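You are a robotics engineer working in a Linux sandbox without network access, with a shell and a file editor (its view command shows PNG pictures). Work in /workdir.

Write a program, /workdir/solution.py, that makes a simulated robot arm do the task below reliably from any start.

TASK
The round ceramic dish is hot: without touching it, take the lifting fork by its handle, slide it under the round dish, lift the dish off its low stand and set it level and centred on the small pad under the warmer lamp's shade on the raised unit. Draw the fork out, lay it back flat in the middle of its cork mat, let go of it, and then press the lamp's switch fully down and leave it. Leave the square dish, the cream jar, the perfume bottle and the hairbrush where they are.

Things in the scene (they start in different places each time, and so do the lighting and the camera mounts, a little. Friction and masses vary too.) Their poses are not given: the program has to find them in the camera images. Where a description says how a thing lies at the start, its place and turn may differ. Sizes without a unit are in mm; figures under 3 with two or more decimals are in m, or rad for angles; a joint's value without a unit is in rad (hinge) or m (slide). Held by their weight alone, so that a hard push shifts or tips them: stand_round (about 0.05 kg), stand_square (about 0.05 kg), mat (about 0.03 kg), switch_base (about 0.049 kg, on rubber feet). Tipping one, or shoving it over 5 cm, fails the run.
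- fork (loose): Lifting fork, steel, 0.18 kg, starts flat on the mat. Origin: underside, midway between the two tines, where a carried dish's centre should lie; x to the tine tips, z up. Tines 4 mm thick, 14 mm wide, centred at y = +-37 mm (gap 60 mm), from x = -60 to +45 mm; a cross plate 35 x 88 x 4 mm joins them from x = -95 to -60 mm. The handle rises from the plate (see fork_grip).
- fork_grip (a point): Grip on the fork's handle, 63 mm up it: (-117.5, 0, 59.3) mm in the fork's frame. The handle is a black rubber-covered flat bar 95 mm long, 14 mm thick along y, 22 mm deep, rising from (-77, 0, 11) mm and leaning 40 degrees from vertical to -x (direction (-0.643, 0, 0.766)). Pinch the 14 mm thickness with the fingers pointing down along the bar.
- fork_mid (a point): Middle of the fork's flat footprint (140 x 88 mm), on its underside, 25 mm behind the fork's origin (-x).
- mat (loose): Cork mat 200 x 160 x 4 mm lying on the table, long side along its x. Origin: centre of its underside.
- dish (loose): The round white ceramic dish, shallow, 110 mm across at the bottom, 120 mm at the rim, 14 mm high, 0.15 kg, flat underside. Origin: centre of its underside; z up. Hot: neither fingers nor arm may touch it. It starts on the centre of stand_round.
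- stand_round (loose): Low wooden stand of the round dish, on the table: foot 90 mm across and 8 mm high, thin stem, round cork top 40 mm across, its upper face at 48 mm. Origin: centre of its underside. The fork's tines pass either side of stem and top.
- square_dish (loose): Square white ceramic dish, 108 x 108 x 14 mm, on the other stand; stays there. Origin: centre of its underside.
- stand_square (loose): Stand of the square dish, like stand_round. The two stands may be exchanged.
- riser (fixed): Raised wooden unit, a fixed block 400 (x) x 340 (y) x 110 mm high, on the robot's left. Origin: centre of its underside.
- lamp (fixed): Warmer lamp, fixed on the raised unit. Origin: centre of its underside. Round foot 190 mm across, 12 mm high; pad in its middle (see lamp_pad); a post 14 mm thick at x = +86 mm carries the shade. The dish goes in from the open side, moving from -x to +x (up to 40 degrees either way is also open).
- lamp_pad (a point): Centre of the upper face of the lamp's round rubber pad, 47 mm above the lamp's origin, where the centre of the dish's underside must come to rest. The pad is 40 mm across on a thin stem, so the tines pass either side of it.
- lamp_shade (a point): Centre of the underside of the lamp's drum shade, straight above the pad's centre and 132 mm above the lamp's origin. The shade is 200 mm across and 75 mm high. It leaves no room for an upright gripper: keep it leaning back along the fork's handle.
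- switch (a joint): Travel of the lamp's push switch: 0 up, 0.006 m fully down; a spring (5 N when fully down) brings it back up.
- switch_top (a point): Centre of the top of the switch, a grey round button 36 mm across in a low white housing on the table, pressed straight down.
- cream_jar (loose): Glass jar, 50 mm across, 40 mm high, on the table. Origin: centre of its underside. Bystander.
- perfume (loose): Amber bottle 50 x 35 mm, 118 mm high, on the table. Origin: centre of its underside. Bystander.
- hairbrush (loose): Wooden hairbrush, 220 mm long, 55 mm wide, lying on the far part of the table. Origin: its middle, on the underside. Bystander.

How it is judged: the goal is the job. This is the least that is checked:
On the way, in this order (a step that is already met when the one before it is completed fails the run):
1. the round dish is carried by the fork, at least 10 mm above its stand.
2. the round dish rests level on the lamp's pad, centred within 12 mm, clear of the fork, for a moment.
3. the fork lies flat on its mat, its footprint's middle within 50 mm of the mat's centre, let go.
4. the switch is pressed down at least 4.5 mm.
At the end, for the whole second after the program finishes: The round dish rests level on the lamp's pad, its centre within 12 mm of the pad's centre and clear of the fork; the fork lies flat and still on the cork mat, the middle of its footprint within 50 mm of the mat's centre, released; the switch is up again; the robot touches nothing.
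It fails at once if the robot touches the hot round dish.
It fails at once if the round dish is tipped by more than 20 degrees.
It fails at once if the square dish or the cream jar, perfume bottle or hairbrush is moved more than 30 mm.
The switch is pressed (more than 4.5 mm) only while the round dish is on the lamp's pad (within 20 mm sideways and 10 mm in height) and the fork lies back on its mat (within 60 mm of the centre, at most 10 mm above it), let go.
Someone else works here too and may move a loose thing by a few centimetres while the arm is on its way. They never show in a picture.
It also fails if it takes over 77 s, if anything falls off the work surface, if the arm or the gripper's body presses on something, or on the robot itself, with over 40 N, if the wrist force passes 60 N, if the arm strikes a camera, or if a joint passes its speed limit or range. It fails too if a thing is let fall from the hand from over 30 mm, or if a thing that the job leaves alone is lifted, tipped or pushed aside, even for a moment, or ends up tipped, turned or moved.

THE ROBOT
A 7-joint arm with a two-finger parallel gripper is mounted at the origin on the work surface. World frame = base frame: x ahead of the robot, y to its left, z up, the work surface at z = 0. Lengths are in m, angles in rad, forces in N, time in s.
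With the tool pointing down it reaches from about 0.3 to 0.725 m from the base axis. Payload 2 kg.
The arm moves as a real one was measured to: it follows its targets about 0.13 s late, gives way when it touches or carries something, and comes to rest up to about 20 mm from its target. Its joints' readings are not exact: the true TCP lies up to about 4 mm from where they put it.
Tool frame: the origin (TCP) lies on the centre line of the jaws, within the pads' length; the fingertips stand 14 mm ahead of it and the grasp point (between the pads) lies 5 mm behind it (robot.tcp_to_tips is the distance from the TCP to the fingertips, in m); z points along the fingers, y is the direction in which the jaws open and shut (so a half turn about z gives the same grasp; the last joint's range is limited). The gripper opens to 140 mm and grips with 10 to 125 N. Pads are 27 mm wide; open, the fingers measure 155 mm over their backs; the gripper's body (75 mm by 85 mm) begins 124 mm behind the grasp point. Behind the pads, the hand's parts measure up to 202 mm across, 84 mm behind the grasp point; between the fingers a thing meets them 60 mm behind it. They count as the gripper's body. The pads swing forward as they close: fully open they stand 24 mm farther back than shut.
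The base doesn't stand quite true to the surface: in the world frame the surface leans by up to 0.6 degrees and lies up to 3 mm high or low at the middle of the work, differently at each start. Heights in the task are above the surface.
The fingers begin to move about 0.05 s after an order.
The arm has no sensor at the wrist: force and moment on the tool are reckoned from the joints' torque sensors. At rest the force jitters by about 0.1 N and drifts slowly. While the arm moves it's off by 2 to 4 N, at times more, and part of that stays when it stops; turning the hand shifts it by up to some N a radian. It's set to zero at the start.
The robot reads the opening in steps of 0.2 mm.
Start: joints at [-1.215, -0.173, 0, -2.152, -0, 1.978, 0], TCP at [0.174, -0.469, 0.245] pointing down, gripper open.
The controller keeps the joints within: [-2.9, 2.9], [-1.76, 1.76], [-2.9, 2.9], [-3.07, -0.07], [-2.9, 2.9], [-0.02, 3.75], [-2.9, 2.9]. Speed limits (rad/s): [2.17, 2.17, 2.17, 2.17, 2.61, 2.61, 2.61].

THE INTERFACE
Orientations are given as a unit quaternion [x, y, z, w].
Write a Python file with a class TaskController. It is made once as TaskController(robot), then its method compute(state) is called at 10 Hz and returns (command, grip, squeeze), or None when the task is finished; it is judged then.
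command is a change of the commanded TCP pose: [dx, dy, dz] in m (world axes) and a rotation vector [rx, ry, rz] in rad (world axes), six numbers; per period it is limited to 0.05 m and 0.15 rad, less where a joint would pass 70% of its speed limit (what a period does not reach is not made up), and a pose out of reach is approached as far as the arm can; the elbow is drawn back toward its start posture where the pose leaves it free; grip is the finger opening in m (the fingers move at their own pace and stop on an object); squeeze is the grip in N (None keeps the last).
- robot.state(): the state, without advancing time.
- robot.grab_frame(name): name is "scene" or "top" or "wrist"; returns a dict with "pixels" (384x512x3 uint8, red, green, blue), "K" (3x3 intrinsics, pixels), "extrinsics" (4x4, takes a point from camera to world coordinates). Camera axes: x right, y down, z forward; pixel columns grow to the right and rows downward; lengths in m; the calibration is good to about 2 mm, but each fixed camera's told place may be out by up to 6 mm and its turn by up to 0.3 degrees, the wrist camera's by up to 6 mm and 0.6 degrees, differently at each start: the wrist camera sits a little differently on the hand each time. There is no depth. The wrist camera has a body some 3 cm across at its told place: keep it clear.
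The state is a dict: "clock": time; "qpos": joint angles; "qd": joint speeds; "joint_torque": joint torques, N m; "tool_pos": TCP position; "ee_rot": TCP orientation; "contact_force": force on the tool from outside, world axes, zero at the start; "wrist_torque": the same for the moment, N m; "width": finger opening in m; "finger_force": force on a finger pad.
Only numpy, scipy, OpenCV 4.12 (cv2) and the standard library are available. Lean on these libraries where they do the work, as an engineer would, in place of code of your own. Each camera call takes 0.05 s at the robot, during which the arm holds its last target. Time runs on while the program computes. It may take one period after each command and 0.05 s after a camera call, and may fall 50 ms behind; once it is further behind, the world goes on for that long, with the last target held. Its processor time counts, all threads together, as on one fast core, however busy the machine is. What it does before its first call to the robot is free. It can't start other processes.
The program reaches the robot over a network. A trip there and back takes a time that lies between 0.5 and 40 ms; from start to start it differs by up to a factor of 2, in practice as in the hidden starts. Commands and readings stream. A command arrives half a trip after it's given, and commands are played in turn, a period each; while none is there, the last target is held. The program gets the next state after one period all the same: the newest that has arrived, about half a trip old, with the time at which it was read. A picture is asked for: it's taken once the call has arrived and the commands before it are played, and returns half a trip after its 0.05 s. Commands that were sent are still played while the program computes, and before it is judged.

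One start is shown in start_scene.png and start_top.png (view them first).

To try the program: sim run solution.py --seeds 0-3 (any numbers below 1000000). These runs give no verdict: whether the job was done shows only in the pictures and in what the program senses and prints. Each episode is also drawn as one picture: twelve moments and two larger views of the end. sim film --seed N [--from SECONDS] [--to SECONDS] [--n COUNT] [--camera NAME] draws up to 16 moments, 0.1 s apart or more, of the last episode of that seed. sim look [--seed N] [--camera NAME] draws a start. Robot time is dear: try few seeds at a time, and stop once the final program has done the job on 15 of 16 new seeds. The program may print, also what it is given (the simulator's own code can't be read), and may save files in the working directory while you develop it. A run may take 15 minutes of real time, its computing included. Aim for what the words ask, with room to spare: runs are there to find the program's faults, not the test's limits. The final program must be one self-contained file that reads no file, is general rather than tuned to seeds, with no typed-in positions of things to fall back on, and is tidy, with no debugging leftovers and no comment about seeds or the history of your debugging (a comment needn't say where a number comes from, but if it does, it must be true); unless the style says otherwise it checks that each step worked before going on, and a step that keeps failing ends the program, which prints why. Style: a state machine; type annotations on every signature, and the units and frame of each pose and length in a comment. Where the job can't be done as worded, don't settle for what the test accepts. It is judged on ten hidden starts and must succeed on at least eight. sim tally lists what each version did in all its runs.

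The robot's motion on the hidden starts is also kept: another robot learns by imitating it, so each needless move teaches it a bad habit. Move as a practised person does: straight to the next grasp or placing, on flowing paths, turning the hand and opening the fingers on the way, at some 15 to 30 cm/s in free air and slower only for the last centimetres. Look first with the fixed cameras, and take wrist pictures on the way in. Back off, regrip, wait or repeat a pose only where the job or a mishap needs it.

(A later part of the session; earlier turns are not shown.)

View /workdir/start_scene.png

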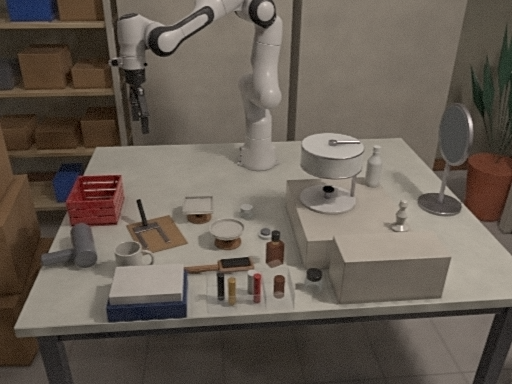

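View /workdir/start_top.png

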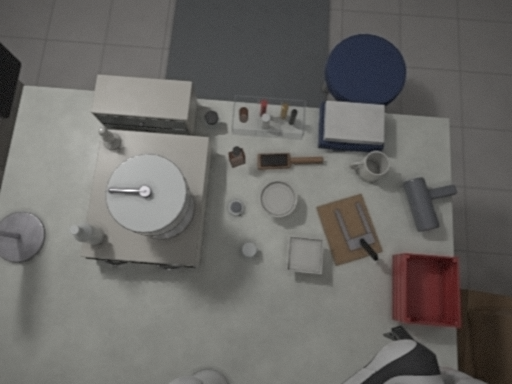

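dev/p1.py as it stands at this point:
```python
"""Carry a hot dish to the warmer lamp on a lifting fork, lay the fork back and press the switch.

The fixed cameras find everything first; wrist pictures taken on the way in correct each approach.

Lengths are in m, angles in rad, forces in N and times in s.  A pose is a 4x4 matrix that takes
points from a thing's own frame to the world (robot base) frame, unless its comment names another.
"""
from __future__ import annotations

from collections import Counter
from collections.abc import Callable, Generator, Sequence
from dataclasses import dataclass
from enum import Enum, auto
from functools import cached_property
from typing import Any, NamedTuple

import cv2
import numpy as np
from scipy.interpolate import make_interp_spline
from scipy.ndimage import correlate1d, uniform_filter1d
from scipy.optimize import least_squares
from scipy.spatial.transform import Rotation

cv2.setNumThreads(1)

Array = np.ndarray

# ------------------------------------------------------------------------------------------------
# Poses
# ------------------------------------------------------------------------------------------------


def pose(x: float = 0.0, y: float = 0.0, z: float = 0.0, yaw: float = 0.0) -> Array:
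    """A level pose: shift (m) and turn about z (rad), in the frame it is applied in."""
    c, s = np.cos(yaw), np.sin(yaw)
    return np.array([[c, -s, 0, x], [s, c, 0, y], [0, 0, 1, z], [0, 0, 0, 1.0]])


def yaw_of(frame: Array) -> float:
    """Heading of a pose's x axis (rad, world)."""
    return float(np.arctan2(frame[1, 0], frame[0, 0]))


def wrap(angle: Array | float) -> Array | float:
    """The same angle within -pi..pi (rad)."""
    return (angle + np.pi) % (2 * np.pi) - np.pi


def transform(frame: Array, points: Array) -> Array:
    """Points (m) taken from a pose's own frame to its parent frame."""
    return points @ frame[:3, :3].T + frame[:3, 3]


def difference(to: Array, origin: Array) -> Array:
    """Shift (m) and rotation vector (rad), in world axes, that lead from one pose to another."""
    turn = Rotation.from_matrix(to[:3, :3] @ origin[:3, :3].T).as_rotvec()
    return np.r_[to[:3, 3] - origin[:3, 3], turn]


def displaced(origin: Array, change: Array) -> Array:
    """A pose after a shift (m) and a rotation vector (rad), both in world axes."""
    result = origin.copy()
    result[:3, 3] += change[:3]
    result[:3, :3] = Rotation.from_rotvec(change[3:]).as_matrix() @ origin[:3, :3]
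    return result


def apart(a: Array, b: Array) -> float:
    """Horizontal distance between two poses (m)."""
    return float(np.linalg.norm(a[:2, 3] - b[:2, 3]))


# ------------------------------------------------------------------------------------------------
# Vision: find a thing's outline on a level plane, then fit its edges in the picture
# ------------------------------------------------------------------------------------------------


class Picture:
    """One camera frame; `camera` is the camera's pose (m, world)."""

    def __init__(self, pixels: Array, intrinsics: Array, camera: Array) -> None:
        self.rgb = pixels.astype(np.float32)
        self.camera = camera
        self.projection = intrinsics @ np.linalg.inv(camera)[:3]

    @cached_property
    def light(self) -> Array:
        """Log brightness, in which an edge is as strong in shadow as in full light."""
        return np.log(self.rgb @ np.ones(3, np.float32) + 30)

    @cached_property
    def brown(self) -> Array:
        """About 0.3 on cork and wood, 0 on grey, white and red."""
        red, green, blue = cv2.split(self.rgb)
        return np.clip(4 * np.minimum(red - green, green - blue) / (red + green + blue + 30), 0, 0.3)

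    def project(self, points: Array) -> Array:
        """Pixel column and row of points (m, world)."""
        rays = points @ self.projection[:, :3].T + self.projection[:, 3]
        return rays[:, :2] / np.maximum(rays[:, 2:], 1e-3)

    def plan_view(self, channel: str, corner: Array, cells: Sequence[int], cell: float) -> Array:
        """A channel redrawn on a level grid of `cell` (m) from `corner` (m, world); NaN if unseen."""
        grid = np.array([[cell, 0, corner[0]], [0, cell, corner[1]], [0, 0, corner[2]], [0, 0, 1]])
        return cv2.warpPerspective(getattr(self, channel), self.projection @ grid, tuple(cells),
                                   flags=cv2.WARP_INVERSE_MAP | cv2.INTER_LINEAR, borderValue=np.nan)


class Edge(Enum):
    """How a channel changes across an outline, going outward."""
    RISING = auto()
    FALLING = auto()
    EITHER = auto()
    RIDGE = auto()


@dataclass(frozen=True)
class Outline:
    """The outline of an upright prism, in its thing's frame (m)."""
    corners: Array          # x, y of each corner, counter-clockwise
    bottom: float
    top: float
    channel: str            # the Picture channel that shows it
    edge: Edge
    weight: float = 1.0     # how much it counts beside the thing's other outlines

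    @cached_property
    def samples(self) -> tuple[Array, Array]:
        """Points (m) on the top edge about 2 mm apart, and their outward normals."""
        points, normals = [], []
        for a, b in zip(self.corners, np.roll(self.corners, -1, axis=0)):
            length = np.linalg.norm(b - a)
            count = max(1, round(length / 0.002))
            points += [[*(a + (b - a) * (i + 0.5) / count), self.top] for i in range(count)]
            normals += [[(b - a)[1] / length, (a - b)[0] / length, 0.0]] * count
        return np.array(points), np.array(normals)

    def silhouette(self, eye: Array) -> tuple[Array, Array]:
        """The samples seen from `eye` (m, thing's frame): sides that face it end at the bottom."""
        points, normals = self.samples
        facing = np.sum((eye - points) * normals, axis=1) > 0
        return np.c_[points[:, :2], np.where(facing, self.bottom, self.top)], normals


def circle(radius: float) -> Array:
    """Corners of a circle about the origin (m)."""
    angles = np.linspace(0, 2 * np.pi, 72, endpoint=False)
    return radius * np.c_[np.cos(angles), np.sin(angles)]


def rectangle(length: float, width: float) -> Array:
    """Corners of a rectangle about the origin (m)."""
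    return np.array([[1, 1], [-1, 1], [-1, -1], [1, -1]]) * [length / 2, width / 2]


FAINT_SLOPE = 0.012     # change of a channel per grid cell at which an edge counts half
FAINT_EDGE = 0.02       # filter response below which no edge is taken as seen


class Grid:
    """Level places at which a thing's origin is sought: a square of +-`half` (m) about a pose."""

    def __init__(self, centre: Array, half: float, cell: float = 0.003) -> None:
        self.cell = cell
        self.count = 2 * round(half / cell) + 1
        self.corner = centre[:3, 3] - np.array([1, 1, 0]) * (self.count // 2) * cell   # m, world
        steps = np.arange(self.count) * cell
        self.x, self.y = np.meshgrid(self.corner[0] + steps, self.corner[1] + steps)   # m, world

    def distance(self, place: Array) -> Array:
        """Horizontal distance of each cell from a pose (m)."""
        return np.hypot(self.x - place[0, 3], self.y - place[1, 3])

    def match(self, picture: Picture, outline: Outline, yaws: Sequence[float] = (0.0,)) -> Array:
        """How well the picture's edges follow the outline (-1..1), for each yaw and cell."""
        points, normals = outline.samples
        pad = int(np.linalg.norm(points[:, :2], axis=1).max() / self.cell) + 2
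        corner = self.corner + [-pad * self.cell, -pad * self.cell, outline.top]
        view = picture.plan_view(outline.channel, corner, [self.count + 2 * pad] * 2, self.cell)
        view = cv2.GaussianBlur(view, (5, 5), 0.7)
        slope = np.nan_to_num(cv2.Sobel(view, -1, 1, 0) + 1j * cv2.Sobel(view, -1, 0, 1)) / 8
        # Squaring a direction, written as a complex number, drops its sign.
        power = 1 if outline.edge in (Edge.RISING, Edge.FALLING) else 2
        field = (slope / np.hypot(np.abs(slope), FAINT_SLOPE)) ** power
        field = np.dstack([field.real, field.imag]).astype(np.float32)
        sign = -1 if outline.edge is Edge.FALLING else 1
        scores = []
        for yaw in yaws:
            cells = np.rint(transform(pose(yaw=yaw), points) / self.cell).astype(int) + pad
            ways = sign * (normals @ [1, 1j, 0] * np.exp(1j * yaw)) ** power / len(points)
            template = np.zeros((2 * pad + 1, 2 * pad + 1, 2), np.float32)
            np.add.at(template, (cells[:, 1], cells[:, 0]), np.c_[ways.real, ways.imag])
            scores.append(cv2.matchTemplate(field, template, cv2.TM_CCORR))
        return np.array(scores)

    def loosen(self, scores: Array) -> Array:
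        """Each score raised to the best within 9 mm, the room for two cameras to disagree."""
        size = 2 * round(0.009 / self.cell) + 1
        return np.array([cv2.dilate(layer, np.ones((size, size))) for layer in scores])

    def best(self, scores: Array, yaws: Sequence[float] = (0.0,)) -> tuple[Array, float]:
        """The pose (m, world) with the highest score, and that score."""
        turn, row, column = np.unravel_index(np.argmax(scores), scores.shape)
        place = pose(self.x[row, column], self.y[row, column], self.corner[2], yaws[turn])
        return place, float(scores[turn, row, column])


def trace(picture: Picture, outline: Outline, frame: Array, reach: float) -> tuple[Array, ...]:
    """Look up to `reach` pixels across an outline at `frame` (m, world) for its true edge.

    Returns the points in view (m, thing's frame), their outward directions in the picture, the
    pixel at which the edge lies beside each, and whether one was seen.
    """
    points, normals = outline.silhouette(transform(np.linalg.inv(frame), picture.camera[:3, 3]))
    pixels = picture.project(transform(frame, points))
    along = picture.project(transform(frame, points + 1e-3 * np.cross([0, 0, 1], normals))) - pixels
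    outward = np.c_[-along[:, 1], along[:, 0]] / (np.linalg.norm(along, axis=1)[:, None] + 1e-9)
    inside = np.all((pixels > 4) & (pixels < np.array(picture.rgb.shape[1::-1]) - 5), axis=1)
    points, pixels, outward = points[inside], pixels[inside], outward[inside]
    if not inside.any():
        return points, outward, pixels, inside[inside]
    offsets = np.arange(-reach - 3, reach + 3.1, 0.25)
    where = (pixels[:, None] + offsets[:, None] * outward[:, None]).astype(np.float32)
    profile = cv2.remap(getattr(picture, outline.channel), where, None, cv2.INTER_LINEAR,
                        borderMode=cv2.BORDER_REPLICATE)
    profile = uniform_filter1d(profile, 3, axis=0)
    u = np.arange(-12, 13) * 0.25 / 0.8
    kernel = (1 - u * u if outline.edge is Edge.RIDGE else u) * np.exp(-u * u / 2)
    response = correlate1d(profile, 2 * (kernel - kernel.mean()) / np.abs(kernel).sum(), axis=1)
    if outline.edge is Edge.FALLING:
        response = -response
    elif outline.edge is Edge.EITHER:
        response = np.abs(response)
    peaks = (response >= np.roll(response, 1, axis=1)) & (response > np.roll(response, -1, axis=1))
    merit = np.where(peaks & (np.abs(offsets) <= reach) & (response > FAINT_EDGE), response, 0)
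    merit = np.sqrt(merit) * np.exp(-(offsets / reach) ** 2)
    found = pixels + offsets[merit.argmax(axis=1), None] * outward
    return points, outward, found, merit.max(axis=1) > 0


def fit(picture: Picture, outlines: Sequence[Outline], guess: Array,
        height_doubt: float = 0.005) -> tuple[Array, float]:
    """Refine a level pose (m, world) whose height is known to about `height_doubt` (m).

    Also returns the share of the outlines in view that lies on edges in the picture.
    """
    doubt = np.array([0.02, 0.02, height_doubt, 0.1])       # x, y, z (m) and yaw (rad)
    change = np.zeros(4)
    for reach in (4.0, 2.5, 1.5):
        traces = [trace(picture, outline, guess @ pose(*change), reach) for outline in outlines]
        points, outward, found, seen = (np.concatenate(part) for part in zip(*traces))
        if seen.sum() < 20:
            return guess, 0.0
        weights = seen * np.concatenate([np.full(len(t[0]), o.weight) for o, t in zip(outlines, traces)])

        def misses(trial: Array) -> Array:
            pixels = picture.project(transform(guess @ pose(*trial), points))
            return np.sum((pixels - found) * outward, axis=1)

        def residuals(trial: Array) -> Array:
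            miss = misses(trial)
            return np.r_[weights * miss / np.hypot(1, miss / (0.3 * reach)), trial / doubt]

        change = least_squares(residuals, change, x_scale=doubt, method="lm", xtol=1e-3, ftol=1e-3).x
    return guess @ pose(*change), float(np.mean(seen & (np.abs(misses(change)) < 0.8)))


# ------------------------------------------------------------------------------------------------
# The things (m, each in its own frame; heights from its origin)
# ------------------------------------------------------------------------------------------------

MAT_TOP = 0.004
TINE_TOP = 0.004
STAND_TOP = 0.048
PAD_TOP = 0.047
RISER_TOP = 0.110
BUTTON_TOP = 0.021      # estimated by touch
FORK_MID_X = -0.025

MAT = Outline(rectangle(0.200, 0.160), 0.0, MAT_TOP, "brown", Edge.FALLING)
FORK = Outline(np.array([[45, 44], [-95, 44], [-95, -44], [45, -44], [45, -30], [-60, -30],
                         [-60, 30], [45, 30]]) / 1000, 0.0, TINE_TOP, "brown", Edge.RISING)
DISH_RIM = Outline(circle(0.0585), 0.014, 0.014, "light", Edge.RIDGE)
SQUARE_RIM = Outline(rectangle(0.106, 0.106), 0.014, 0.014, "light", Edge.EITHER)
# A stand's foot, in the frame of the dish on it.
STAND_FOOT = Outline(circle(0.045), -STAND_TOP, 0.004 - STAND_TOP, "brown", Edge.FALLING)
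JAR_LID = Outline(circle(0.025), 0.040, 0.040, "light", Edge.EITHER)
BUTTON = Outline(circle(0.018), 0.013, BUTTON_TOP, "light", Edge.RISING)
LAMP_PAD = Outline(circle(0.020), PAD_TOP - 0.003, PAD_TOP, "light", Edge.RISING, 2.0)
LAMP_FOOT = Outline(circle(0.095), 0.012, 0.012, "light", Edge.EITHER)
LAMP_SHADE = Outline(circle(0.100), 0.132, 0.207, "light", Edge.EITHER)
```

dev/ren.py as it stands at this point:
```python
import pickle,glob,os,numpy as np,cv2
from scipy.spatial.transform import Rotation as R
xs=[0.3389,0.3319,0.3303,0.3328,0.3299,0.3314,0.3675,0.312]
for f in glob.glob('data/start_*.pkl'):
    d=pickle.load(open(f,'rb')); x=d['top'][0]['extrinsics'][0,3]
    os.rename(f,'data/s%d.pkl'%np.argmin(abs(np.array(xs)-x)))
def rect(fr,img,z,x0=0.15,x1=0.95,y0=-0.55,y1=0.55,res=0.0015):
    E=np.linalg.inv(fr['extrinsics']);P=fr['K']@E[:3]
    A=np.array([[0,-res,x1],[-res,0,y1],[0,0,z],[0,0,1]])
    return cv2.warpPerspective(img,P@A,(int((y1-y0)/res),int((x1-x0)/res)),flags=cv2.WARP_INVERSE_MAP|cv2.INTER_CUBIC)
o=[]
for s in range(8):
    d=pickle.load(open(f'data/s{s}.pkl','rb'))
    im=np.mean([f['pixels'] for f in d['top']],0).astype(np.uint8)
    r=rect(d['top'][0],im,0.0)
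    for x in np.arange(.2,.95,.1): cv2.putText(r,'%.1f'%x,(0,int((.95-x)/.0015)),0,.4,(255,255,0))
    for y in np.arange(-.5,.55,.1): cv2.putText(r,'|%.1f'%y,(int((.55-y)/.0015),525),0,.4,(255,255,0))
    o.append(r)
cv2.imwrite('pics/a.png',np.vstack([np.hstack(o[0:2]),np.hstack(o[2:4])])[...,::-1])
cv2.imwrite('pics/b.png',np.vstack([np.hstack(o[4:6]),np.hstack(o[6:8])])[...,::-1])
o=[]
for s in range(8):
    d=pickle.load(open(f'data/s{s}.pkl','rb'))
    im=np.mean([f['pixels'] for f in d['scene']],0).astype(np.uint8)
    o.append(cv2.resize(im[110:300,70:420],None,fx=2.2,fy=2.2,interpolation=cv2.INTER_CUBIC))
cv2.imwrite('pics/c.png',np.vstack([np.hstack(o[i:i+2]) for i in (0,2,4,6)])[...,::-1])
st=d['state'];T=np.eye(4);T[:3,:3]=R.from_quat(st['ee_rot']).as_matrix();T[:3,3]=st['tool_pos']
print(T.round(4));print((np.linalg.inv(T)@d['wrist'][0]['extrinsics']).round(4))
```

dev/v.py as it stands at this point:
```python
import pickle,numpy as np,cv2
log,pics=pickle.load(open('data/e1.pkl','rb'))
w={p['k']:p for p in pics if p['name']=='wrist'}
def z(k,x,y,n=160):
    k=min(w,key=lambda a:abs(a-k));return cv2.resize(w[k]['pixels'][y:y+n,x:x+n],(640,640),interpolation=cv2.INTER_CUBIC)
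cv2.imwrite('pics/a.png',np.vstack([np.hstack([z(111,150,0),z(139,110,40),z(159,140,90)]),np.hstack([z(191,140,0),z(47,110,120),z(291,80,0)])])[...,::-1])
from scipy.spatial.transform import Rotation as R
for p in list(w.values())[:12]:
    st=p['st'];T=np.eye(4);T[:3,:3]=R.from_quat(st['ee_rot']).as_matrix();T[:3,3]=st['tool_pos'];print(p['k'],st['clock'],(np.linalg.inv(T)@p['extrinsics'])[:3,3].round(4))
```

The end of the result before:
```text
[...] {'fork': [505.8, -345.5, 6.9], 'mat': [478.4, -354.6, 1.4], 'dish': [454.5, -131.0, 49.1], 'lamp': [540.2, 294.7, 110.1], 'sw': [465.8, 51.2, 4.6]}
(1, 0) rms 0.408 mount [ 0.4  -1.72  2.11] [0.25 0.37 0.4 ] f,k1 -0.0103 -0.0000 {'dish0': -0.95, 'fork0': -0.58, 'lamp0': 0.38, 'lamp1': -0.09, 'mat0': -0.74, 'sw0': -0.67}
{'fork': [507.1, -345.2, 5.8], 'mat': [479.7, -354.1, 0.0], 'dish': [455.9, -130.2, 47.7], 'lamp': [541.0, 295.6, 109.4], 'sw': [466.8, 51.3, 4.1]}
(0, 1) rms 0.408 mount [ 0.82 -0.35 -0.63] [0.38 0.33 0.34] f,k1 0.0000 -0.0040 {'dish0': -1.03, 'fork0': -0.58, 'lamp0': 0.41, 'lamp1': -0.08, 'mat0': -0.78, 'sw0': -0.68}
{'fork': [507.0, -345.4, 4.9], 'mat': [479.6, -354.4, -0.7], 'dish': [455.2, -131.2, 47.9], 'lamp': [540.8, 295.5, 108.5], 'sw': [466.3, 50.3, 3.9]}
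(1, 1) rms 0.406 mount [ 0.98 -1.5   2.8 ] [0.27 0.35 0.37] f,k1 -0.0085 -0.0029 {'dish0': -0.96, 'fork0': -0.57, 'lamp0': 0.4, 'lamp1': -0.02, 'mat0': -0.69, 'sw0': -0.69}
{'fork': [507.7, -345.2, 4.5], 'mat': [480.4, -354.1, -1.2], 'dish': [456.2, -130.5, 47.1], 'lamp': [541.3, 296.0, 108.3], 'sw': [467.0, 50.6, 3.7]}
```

```bash
cd /workdir; python3 - <<'E'
s=open('dev/p1.py').read()
s=s.replace('''    corners: Array          # x, y of each corner, counter-clockwise
''','''    sides: Array            # x, y of each side's two ends, counter-clockwise
''')
s=s.replace("for a, b in zip(self.corners, np.roll(self.corners, -1, axis=0)):","for a, b in self.sides:")
s=s.replace('''def circle(radius: float) -> Array:
    """Corners of a circle about the origin (m)."""''','''def polygon(corners: Array) -> Array:
    """The sides that join corners (m) into a ring."""
    return np.stack([corners, np.roll(corners, -1, axis=0)], axis=1)


def circle(radius: float) -> Array:
    """Sides of a circle about the origin (m)."""''')
s=s.replace("return radius * np.c_[np.cos(angles), np.sin(angles)]","return polygon(radius * np.c_[np.cos(angles), np.sin(angles)])")
s=s.replace('"""Corners of a rectangle','"""Sides of a rectangle').replace("return np.array([[1, 1], [-1, 1], [-1, -1], [1, -1]]) * [length / 2, width / 2]","return polygon(np.array([[1, 1], [-1, 1], [-1, -1], [1, -1]]) * [length / 2, width / 2])")
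s=s.replace('''Outline(np.array([[45, 44], [-95, 44], [-95, -44], [45, -44], [45, -30], [-60, -30],
                         [-60, 30], [45, 30]]) / 1000, 0.0''','''Outline(polygon(np.array([[45, 44], [-95, 44], [-95, -44], [45, -44], [45, -30], [-60, -30],
                                 [-60, 30], [45, 30]]) / 1000), 0.0''')
s=s.replace("circle(0.0585)","circle(0.0575)")
s=s.replace("    profile = uniform_filter1d(profile, 3, axis=0)\n","")
s+='''# The edges of the open fingertips that face the wrist camera, in a frame at the tips whose z points
# back along the fingers.
FINGERTIPS = Outline(np.array([[[-13.5, 77], [-13.5, 70]], [[-13.5, 70], [13.5, 70]],
                               [[13.5, -70], [-13.5, -70]], [[-13.5, -70], [-13.5, -77]]]) / 1000,
                     0.0, 0.0, "light", Edge.RISING)
'''
open('dev/p1.py','w').write(s)
E
cat > dev/t2.py <<'E'
import sys,pickle,time;sys.path.insert(0,'dev')
from p1 import *
np.set_printoptions(precision=1,suppress=True,linewidth=200)
ims=[];A=[]
for s in range(24):
    d=pickle.load(open(f'data/s{s}.pkl','rb'));st=d['state'];f=d['wrist'][0]
    T=np.eye(4);T[:3,:3]=Rotation.from_quat(st['ee_rot']).as_matrix();T[:3,3]=st['tool_pos']
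    tips=T@pose(z=-.010)@np.diag([1.,-1,-1,1]);p=Picture(f['pixels'],f['K'],np.linalg.inv(tips)@f['extrinsics'])
    best=max((G.best(G.match(p,FINGERTIPS)) for G in [Grid(pose(z=z),.012,.001) for z in (-.004,0,.004)]),key=lambda b:b[1])
    F,q=fit(p,[FINGERTIPS],best[0]);print(s,best[0][:3,3]*1e3,'%.2f'%best[1],F[:3,3]*1e3,'%.2f %.2f'%(np.degrees(yaw_of(F)),q));A.append(np.r_[F[:3,3]*1e3,np.degrees(yaw_of(F))])
    if s<4:
        im=cv2.resize(f['pixels'][200:280,70:370],None,fx=4,fy=4,interpolation=cv2.INTER_CUBIC)
        for u in p.project(transform(F,FINGERTIPS.samples[0])): cv2.circle(im,tuple(np.rint((u-[70,200])*4+1.5).astype(int)),1,(255,0,0),-1)
        ims.append(im)
print(np.mean(A,0),np.std(A,0))
cv2.imwrite('pics/a.png',np.vstack(ims)[...,::-1])
log,pics=pickle.load(open('data/e1.pkl','rb'))
W={p['k']:p for p in pics if p['name']=='wrist'};ims=[]
for k in (203,207,211,215):
    f=W[k];p=Picture(f['pixels'],f['K'],f['extrinsics']);F=pose(.5362,.2935,.105)
    im=cv2.resize(f['pixels'][:260,20:420],None,fx=2,fy=2,interpolation=cv2.INTER_CUBIC)
    for r,z in((.1,.132),(.1,.207),(.095,.012)):
        for u in p.project(transform(F,np.c_[circle(r)[:,0],np.full(72,z)])): cv2.circle(im,tuple(np.rint((u-[20,0])*2+.5).astype(int)),1,(255,0,0),-1)
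    ims.append(im)
cv2.imwrite('pics/b.png',np.vstack([np.hstack(ims[:2]),np.hstack(ims[2:])])[...,::-1])
E
python3 dev/t2.py
```

View /workdir/pics/a.png

View /workdir/pics/b.png

```text
0 [5. 2. 4.] 0.98 [4.1 1.7 4.6] 0.28 0.97
1 [ 3. -3.  4.] 0.91 [ 3.5 -3.5  3.4] 0.20 0.94
2 [5. 2. 4.] 0.95 [5.1 1.7 1.3] -0.32 0.97
3 [1. 1. 4.] 0.97 [0.6 0.3 5.1] 0.13 1.00
4 [ 0.  1. -4.] 0.97 [-0.5  0.5 -1.7] 0.42 0.97
5 [-3.  2.  0.] 0.98 [-3.7  1.9  0.2] -0.32 0.97
6 [2. 2. 4.] 0.97 [1.4 2.1 6.9] 0.24 0.94
7 [ 1. -1.  4.] 0.97 [ 1.5 -1.   3.7] 0.30 0.97
8 [1. 0. 4.] 0.74 [ 2.1 -1.1  3.6] -0.33 0.88
9 [0. 3. 4.] 0.97 [0.3 3.  3.8] -0.08 0.97
10 [ 3. -3.  0.] 0.90 [ 4.3 -3.6 -0.6] 0.24 0.94
11 [4. 3. 0.] 0.94 [ 5.5  2.9 -0.1] -0.18 0.94
12 [-1.  1.  4.] 0.71 [-1.3 -0.   7.1] -0.06 0.91
13 [0. 4. 4.] 0.97 [0.6 3.9 4.9] -0.16 0.97
14 [3. 2. 4.] 0.96 [3.2 1.5 3.2] 0.06 0.97
15 [ 0. -5.  4.] 0.95 [ 0.6 -5.3  6.1] -0.05 0.97
16 [4. 1. 4.] 0.86 [3.8 0.3 6.1] -0.14 0.79
17 [-2.  0.  4.] 0.97 [-2.7 -0.2  6.4] -0.45 0.97
18 [4. 2. 4.] 0.94 [4.3 1.4 6.4] -0.27 0.94
19 [ 1. -1.  4.] 0.92 [ 1.3 -2.1  3.2] -0.46 0.88
20 [0. 2. 4.] 0.90 [0.8 0.5 5.1] 0.16 0.94
21 [-1.  1.  4.] 0.98 [-1.1  1.2  3.7] -0.01 0.97
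22 [2. 2. 0.] 0.97 [2.6 1.4 0.2] 0.27 0.97
23 [3. 1. 4.] 0.97 [2.6 1.3 6.9] -0.31 1.00
[ 1.6  0.4  3.7 -0. ] [2.4 2.2 2.6 0.3]
```

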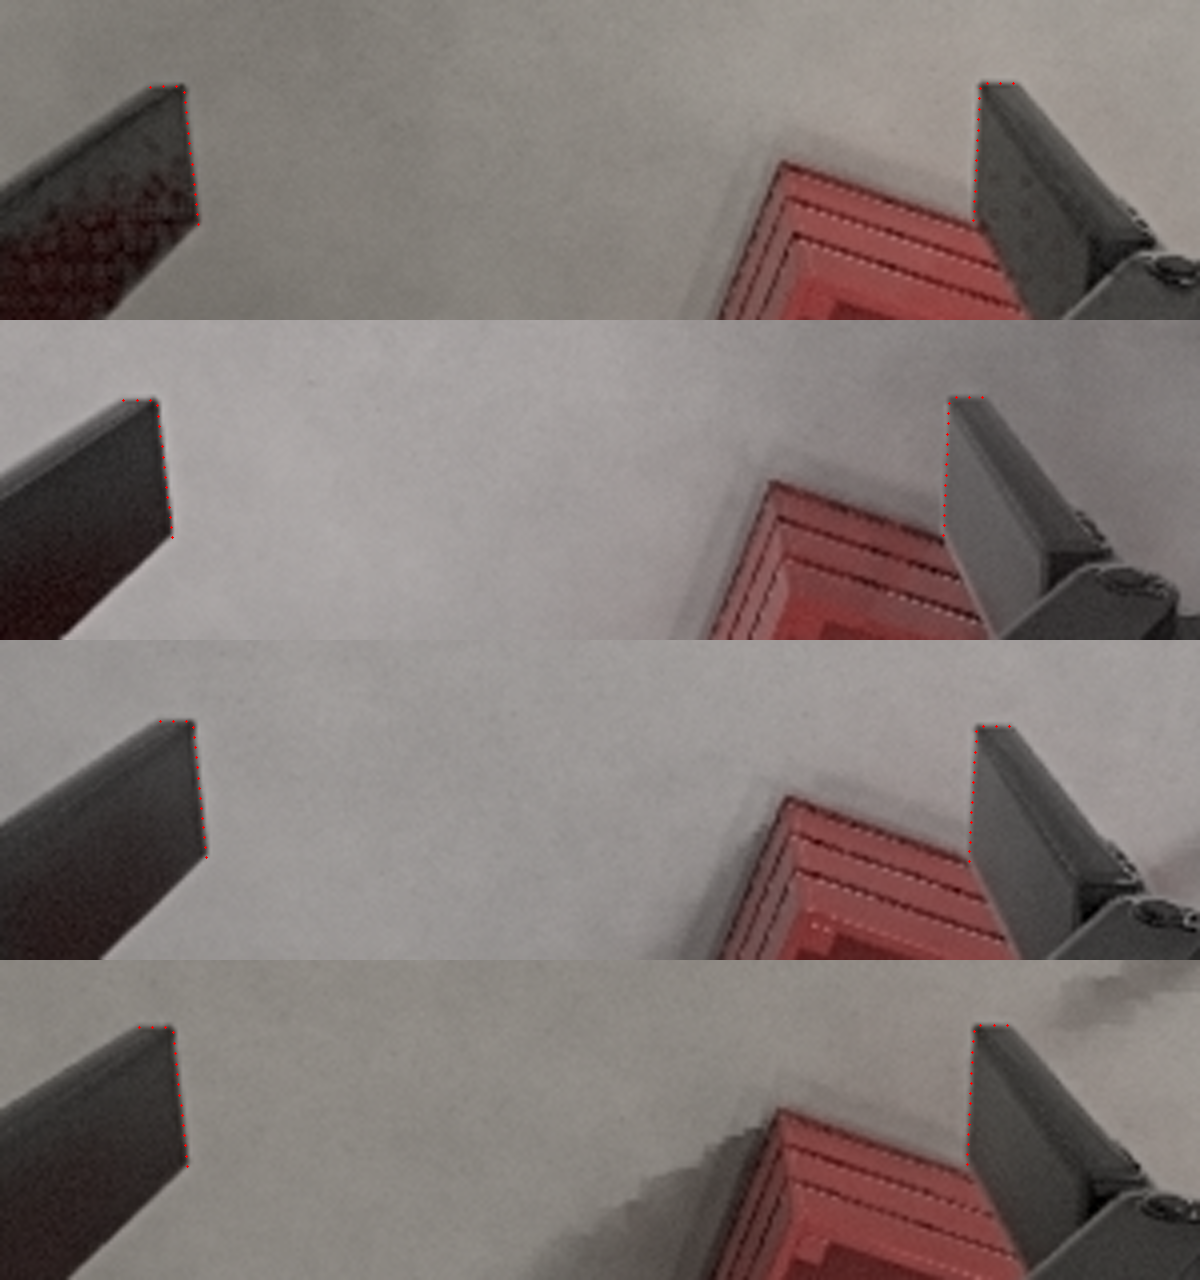

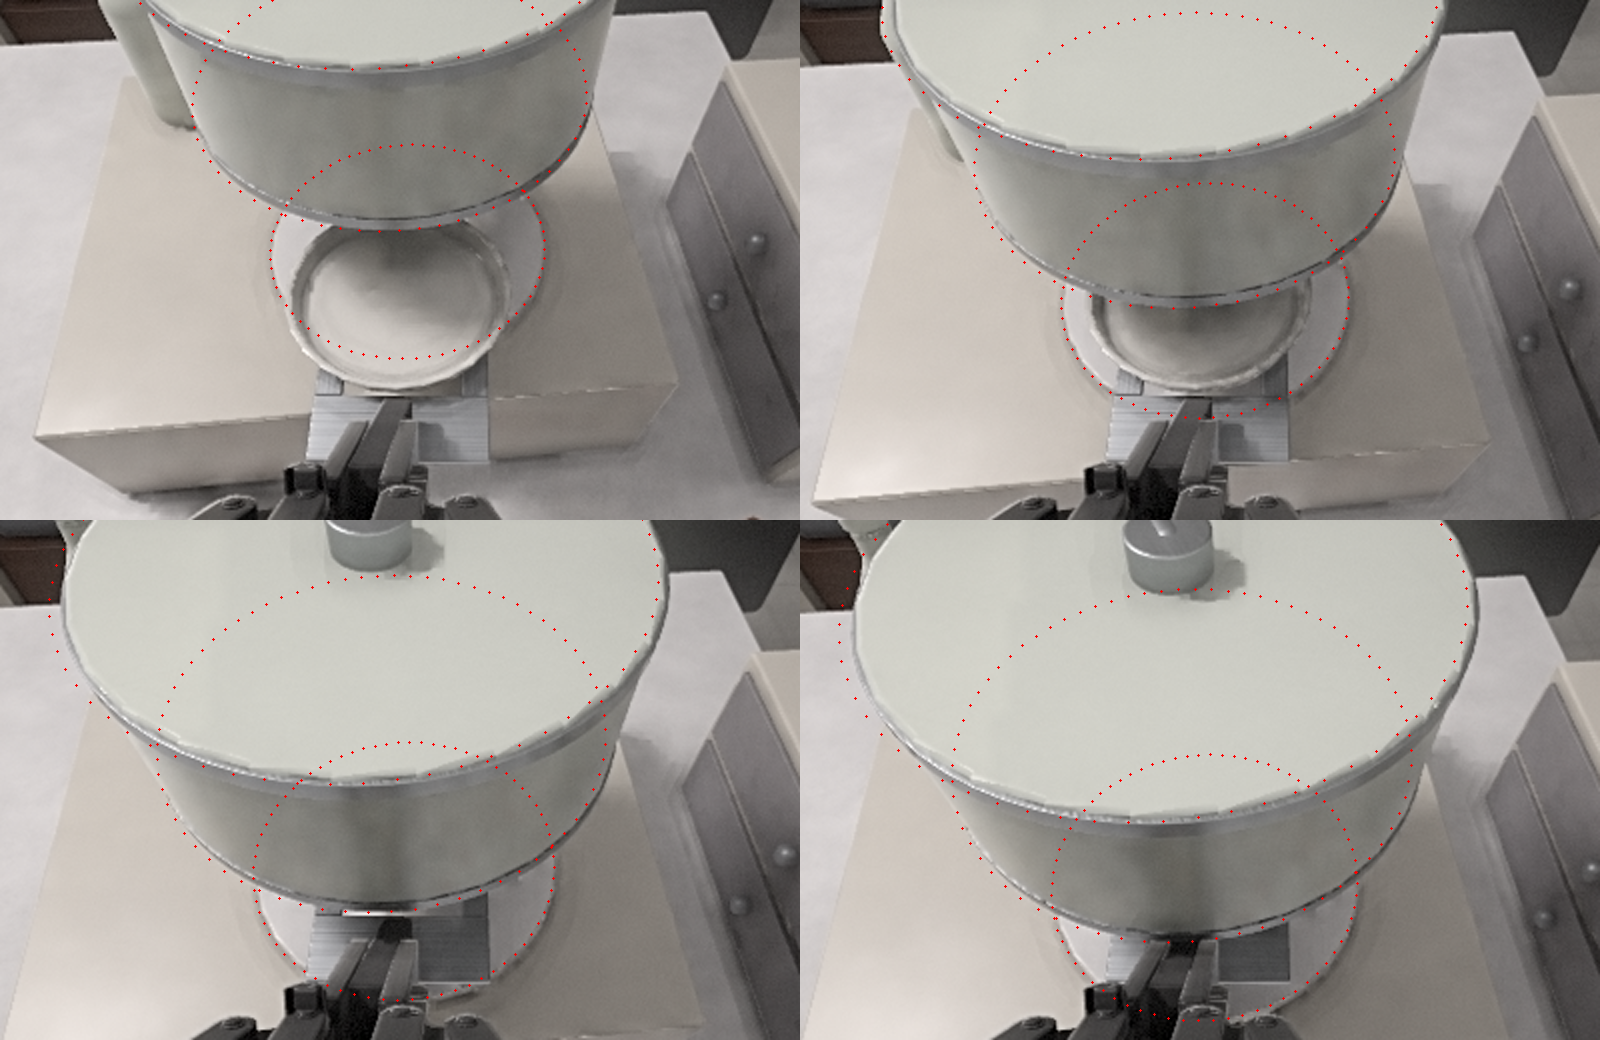

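```bash
cd /workdir; python3 - <<'E'
s=open('dev/p1.py').read()
s=s.replace('''FAINT_EDGE = 0.02       # filter response below which no edge is taken as seen
''','''FAINT_EDGE = 0.02       # filter response below which no edge is taken as seen
EDGE_BIAS = 0.3         # pixels by which all of an outline's edges may be off together
''')
s=s.replace('''        weights = seen * np.concatenate([np.full(len(t[0]), o.weight) for o, t in zip(outlines, traces)])
''','''        weights = np.repeat([o.weight for o in outlines], [len(t[0]) for t in traces]) * seen
        weights /= EDGE_BIAS * np.linalg.norm(weights)
''')
s=s.replace('''

# ------------------------------------------------------------------------------------------------
# The things''','''

def locate(picture: Picture, outlines: Sequence[Outline], guess: Array, half: float,
           turns: Sequence[float] = (0.0,), rises: Sequence[float] = (0.0,), cell: float = 0.002,
           height_doubt: float = 0.003) -> tuple[Array, float]:
    """Search +-`half` (m) about a pose (m, world) at some turns (rad) and rises (m), then fit."""
    yaws = yaw_of(guess) + np.asarray(turns)
    grids = [Grid(pose(z=rise) @ guess, half, cell) for rise in rises]
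    found = [grid.best(sum(grid.match(picture, o, yaws) for o in outlines), yaws) for grid in grids]
    return fit(picture, outlines, max(found, key=lambda item: item[1])[0], height_doubt)


# ------------------------------------------------------------------------------------------------
# The things''')
s=s.replace('''LAMP_SHADE = Outline(circle(0.100), 0.132, 0.207, "light", Edge.EITHER)
''','''SHADE_TOP = Outline(circle(0.099), 0.207, 0.207, "light", Edge.FALLING)
''')
s+='''

@dataclass
class Scene:
    """Where things are (m, world).  Round things have no yaw of their own."""
    mat: Array
    fork: Array
    dish: Array
    square: Array
    jar: Array
    switch: Array       # on the table, under the button
    lamp: Array


class Failure(Exception):
    """A step cannot be done; the message says why."""


REACH = 0.78            # m from the base axis, beyond which nothing is sought


def survey(top: Picture, front: Picture) -> Scene:
    """Find everything in the pictures of the two fixed cameras."""
    def area(height: float, cell: float = 0.003) -> Grid:
        return Grid(pose(x=REACH / 2, z=height), (REACH / 2, REACH * 0.85), cell)

    def both(grid: Grid, outline: Outline, yaws: Sequence[float] = (0.0,)) -> Array:
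        return 0.6 * grid.match(top, outline, yaws) + 0.4 * grid.loosen(grid.match(front, outline, yaws))

    def pick(name: str, grid: Grid, scores: Array, least: float, yaws: Sequence[float] = (0.0,),
             taken: Sequence[tuple[Array, float]] = ()) -> Array:
        free = grid.distance(pose()) < REACH
        for place, radius in taken:
            free &= grid.distance(place) > radius
        place, score = grid.best(scores * free, yaws)
        DBG(name, grid, scores * free, place, score)
        if score < least:
            raise Failure(f"the fixed cameras do not show the {name}")
        return place

    grid = area(RISER_TOP, 0.004)
    lamp = pick("lamp", grid, both(grid, SHADE_TOP) + 0.5 * grid.loosen(grid.match(front, LAMP_PAD)), 0.5)
    lamp = lamp @ pose(yaw=post_direction(top, lamp))

    grid, yaws = area(0.0, 0.006), np.radians(np.arange(-90, 90, 6))
    mat = pick("mat", grid, grid.match(top, MAT, yaws), 0.5, yaws)
    grid, yaws = Grid(mat @ pose(z=MAT_TOP), 0.09), np.radians(np.arange(-180, 180, 6))
    fork = pick("fork", grid, grid.match(top, FORK, yaws), 0.5, yaws)

    grid, yaws = area(STAND_TOP, 0.004), np.radians(np.arange(0, 90, 9))
    stands = grid.loosen(grid.match(front, STAND_FOOT))
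    taken = [(lamp, 0.20), (mat, 0.10)]
    dish = pick("round dish", grid, both(grid, DISH_RIM) + 0.6 * stands, 0.45, taken=taken)
    taken.append((dish, 0.10))
    square = pick("square dish", grid, both(grid, SQUARE_RIM, yaws) + 0.6 * stands, 0.4, yaws, taken)

    grid = area(0.0)
    view = top.plan_view("brown", grid.corner + [0, 0, 0.03], grid.x.shape[::-1], grid.cell)
    wooden = 5 * cv2.blur(np.nan_to_num(view), (19, 19))
    taken = [(lamp, 0.16), (mat, 0.09), (dish, 0.06), (square, 0.06)]
    switch = pick("switch", grid, both(grid, BUTTON) - wooden, 0.4, taken=taken)
    jar = pick("cream jar", grid, both(grid, JAR_LID) - wooden, 0.0, taken=[*taken, (switch, 0.045)])
    return Scene(mat, fork, dish, square, jar, switch, lamp)


def post_direction(top: Picture, lamp: Array) -> float:
    """Heading (rad, world) of the lamp's x axis: the bar on its shade leads to the post."""
    yaws = np.radians(np.arange(-180, 180, 3))
    bar = np.array([[radius, 0, SHADE_TOP.top + 0.015] for radius in np.linspace(0.03, 0.075, 12)])
    pixels = np.array([top.project(transform(lamp @ pose(yaw=yaw), bar)) for yaw in yaws])
    light = cv2.remap(top.light, pixels.astype(np.float32), None, cv2.INTER_LINEAR)
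    contrast = np.abs(light - np.roll(light, 2, axis=0)).mean(axis=1)
    return float(yaws[np.argmax(uniform_filter1d(contrast, 7, mode="wrap")) - 1])
'''
s=s.replace('''class Grid:
    """Level places at which a thing's origin is sought: a square of +-`half` (m) about a pose."""

    def __init__(self, centre: Array, half: float, cell: float = 0.003) -> None:
        self.cell = cell
        self.count = 2 * round(half / cell) + 1
        self.corner = centre[:3, 3] - np.array([1, 1, 0]) * (self.count // 2) * cell   # m, world
        steps = np.arange(self.count) * cell
        self.x, self.y = np.meshgrid(self.corner[0] + steps, self.corner[1] + steps)   # m, world
''','''class Grid:
    """Level places at which a thing's origin is sought: +-`half` (m) in x and y about a pose."""

    def __init__(self, centre: Array, half: float | tuple[float, float], cell: float = 0.003) -> None:
        steps = np.rint(np.broadcast_to(half, 2) / cell).astype(int)
        self.cell = cell                                            # m
        self.counts = 2 * steps + 1
        self.corner = centre[:3, 3] - np.r_[steps, 0] * cell        # m, world
        self.x, self.y = np.meshgrid(*(self.corner[i] + cell * np.arange(self.counts[i]) for i in (0, 1)))
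''').replace("[self.count + 2 * pad] * 2","self.counts + 2 * pad").replace("grid.x.shape[::-1]","grid.counts").replace("cells: Sequence[int]","cells: Array")
open('dev/p1.py','w').write(s)
E
cat > dev/t3.py <<'E'
import sys,pickle,time;sys.path.insert(0,'dev')
import p1
from p1 import *
def DBG(name,grid,sc,place,score):
    s2=grid.best(sc*(grid.distance(place)>.04),np.zeros(len(sc)))[1];print('%s %.2f/%.2f'%(name[:6],score,s2),end=' | ')
p1.DBG=DBG;o=[]
for s in range(24):
    d=pickle.load(open(f'data/s{s}.pkl','rb'));t,c=[Picture(d[n][0]['pixels'],d[n][0]['K'],d[n][0]['extrinsics']) for n in('top','scene')]
    t0=time.time();print(s,end=' ')
    try: S=survey(t,c)
    except Failure as e: print(e);o.append(o[0]*0);continue
    print('%.2fs'%(time.time()-t0),'%.0f %.3f'%(np.degrees(yaw_of(S.lamp)),apart(S.lamp,S.switch)))
    im=cv2.resize(d['top'][0]['pixels'],None,fx=2,fy=2,interpolation=cv2.INTER_CUBIC)
    for F,ol,col in((S.mat,MAT,(255,0,0)),(S.fork,FORK,(0,255,0)),(S.dish,DISH_RIM,(255,0,0)),(S.square,SQUARE_RIM,(0,0,255)),(S.jar,JAR_LID,(255,255,0)),(S.switch,BUTTON,(255,0,255)),(S.lamp,SHADE_TOP,(0,255,255))):
        cv2.polylines(im,[np.rint(t.project(transform(F,ol.samples[0]))*2+.5).astype(np.int32)],True,col,1)
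    cv2.polylines(im,[np.rint(t.project(transform(S.lamp,np.array([[0,0,.22],[.09,0,.22]])))*2+.5).astype(np.int32)],True,(255,0,0),1)
    o.append(cv2.resize(im[240:620,160:860],None,fx=.7,fy=.7,interpolation=cv2.INTER_AREA))
cv2.imwrite('pics/a.png',np.vstack([np.hstack(o[i:i+4]) for i in range(0,24,4)])[...,::-1])
E
python3 dev/t3.py
```

View /workdir/pics/a.png

```text
0 lamp 0.96/0.75 | mat 0.95/0.62 | fork 0.88/0.58 | round  1.10/1.07 | square 1.17/0.65 | switch 0.73/0.72 | cream  0.63/0.49 | 0.46s 60 0.275
1 lamp 1.33/0.67 | mat 0.96/0.49 | fork 0.91/0.65 | round  1.20/0.83 | square 0.88/0.61 | switch 0.79/0.78 | cream  0.50/0.47 | 0.42s 111 0.260
2 lamp 1.44/0.74 | mat 0.95/0.49 | fork 0.89/0.64 | round  1.01/0.96 | square 1.12/0.67 | switch 0.92/0.79 | cream  0.64/0.50 | 0.41s 84 0.225
3 lamp 1.40/0.71 | mat 0.95/0.48 | fork 0.90/0.67 | round  1.12/0.88 | square 1.02/0.58 | switch 0.73/0.72 | cream  0.67/0.53 | 0.41s 102 0.934
4 lamp 1.33/0.74 | mat 0.95/0.49 | fork 0.92/0.69 | round  1.03/0.91 | square 1.01/0.67 | switch 0.93/0.76 | cream  0.54/0.42 | 0.41s 96 0.235
5 lamp 1.43/0.83 | mat 0.93/0.49 | fork 0.89/0.67 | round  1.22/0.90 | square 1.10/0.63 | switch 0.93/0.70 | cream  0.54/0.45 | 0.40s 90 0.228
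6 lamp 1.39/0.69 | mat 0.94/0.52 | fork 0.89/0.67 | round  1.11/0.76 | square 0.82/0.63 | switch 0.92/0.76 | cream  0.63/0.48 | 0.40s 93 0.255
7 lamp 1.39/0.71 | mat 0.95/0.50 | fork 0.90/0.66 | round  1.11/0.90 | square 1.10/0.59 | switch 0.96/0.76 | cream  0.56/0.53 | 0.40s 84 0.235
8 lamp 1.17/0.79 | mat 0.96/0.49 | fork 0.91/0.68 | round  1.11/0.73 | square 0.79/0.59 | switch 0.76/0.74 | cream  0.60/0.57 | 0.40s 96 0.934
9 lamp 1.43/0.71 | mat 0.95/0.48 | fork 0.89/0.63 | round  1.26/1.03 | square 1.15/0.71 | switch 0.90/0.67 | cream  0.59/0.50 | 0.40s 111 0.251
10 lamp 1.43/0.65 | mat 0.95/0.50 | fork 0.91/0.68 | round  1.12/0.90 | square 1.04/0.56 | switch 0.91/0.70 | cream  0.59/0.44 | 0.39s 102 0.245
11 lamp 1.41/0.67 | mat 0.95/0.51 | fork 0.91/0.66 | round  1.30/0.85 | square 1.03/0.58 | switch 0.81/0.75 | cream  0.48/0.47 | 0.40s 78 0.227
12 lamp 1.04/0.65 | mat 0.95/0.47 | fork 0.91/0.66 | round  1.19/0.74 | square 0.85/0.57 | switch 0.80/0.71 | cream  0.64/0.44 | 0.39s 111 0.236
13 lamp 1.43/0.78 | mat 0.93/0.53 | fork 0.89/0.69 | round  1.30/1.02 | square 1.11/0.60 | switch 0.95/0.77 | cream  0.73/0.55 | 0.39s 102 0.235
14 lamp 1.42/0.61 | mat 0.93/0.57 | fork 0.91/0.70 | round  1.01/0.95 | square 1.10/0.65 | switch 0.94/0.73 | cream  0.56/0.53 | 0.40s 111 0.228
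15 lamp 1.42/0.66 | mat 0.93/0.49 | fork 0.89/0.66 | round  1.19/0.83 | square 1.00/0.70 | switch 0.87/0.68 | cream  0.49/0.47 | 0.41s 108 0.234
16 lamp 1.40/0.64 | mat 0.95/0.47 | fork 0.90/0.66 | round  1.18/0.92 | square 1.05/0.66 | switch 0.82/0.75 | cream  0.64/0.50 | 0.40s 114 0.256
17 lamp 1.39/0.69 | mat 0.94/0.48 | fork 0.84/0.61 | round  0.99/0.99 | square 0.83/0.60 | switch 0.84/0.77 | cream  0.51/0.46 | 0.38s 90 0.208
18 lamp 1.39/0.69 | mat 0.96/0.49 | fork 0.91/0.68 | round  1.04/0.85 | square 0.96/0.72 | switch 0.71/0.69 | cream  0.61/0.42 | 0.40s 96 0.240
19 lamp 1.40/0.72 | mat 0.95/0.48 | fork 0.91/0.67 | round  1.23/0.79 | square 0.95/0.58 | switch 0.95/0.74 | cream  0.58/0.55 | 0.40s 105 0.237
20 lamp 1.35/0.73 | mat 0.94/0.47 | fork 0.89/0.68 | round  0.98/0.89 | square 0.99/0.58 | switch 0.90/0.79 | cream  0.72/0.50 | 0.42s 81 0.248
21 lamp 1.38/0.72 | mat 0.95/0.46 | fork 0.89/0.63 | round  1.24/0.67 | square 0.78/0.58 | switch 0.95/0.72 | cream  0.42/0.41 | 0.42s 102 0.251
22 lamp 1.39/0.70 | mat 0.95/0.46 | fork 0.91/0.64 | round  1.22/0.84 | square 1.01/0.55 | switch 0.96/0.75 | cream  0.53/0.44 | 0.42s 117 0.227
23 lamp 1.42/0.65 | mat 0.94/0.50 | fork 0.92/0.66 | round  1.21/0.87 | square 0.97/0.61 | switch 0.97/0.71 | cream  0.78/0.42 | 0.42s 84 0.241
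```

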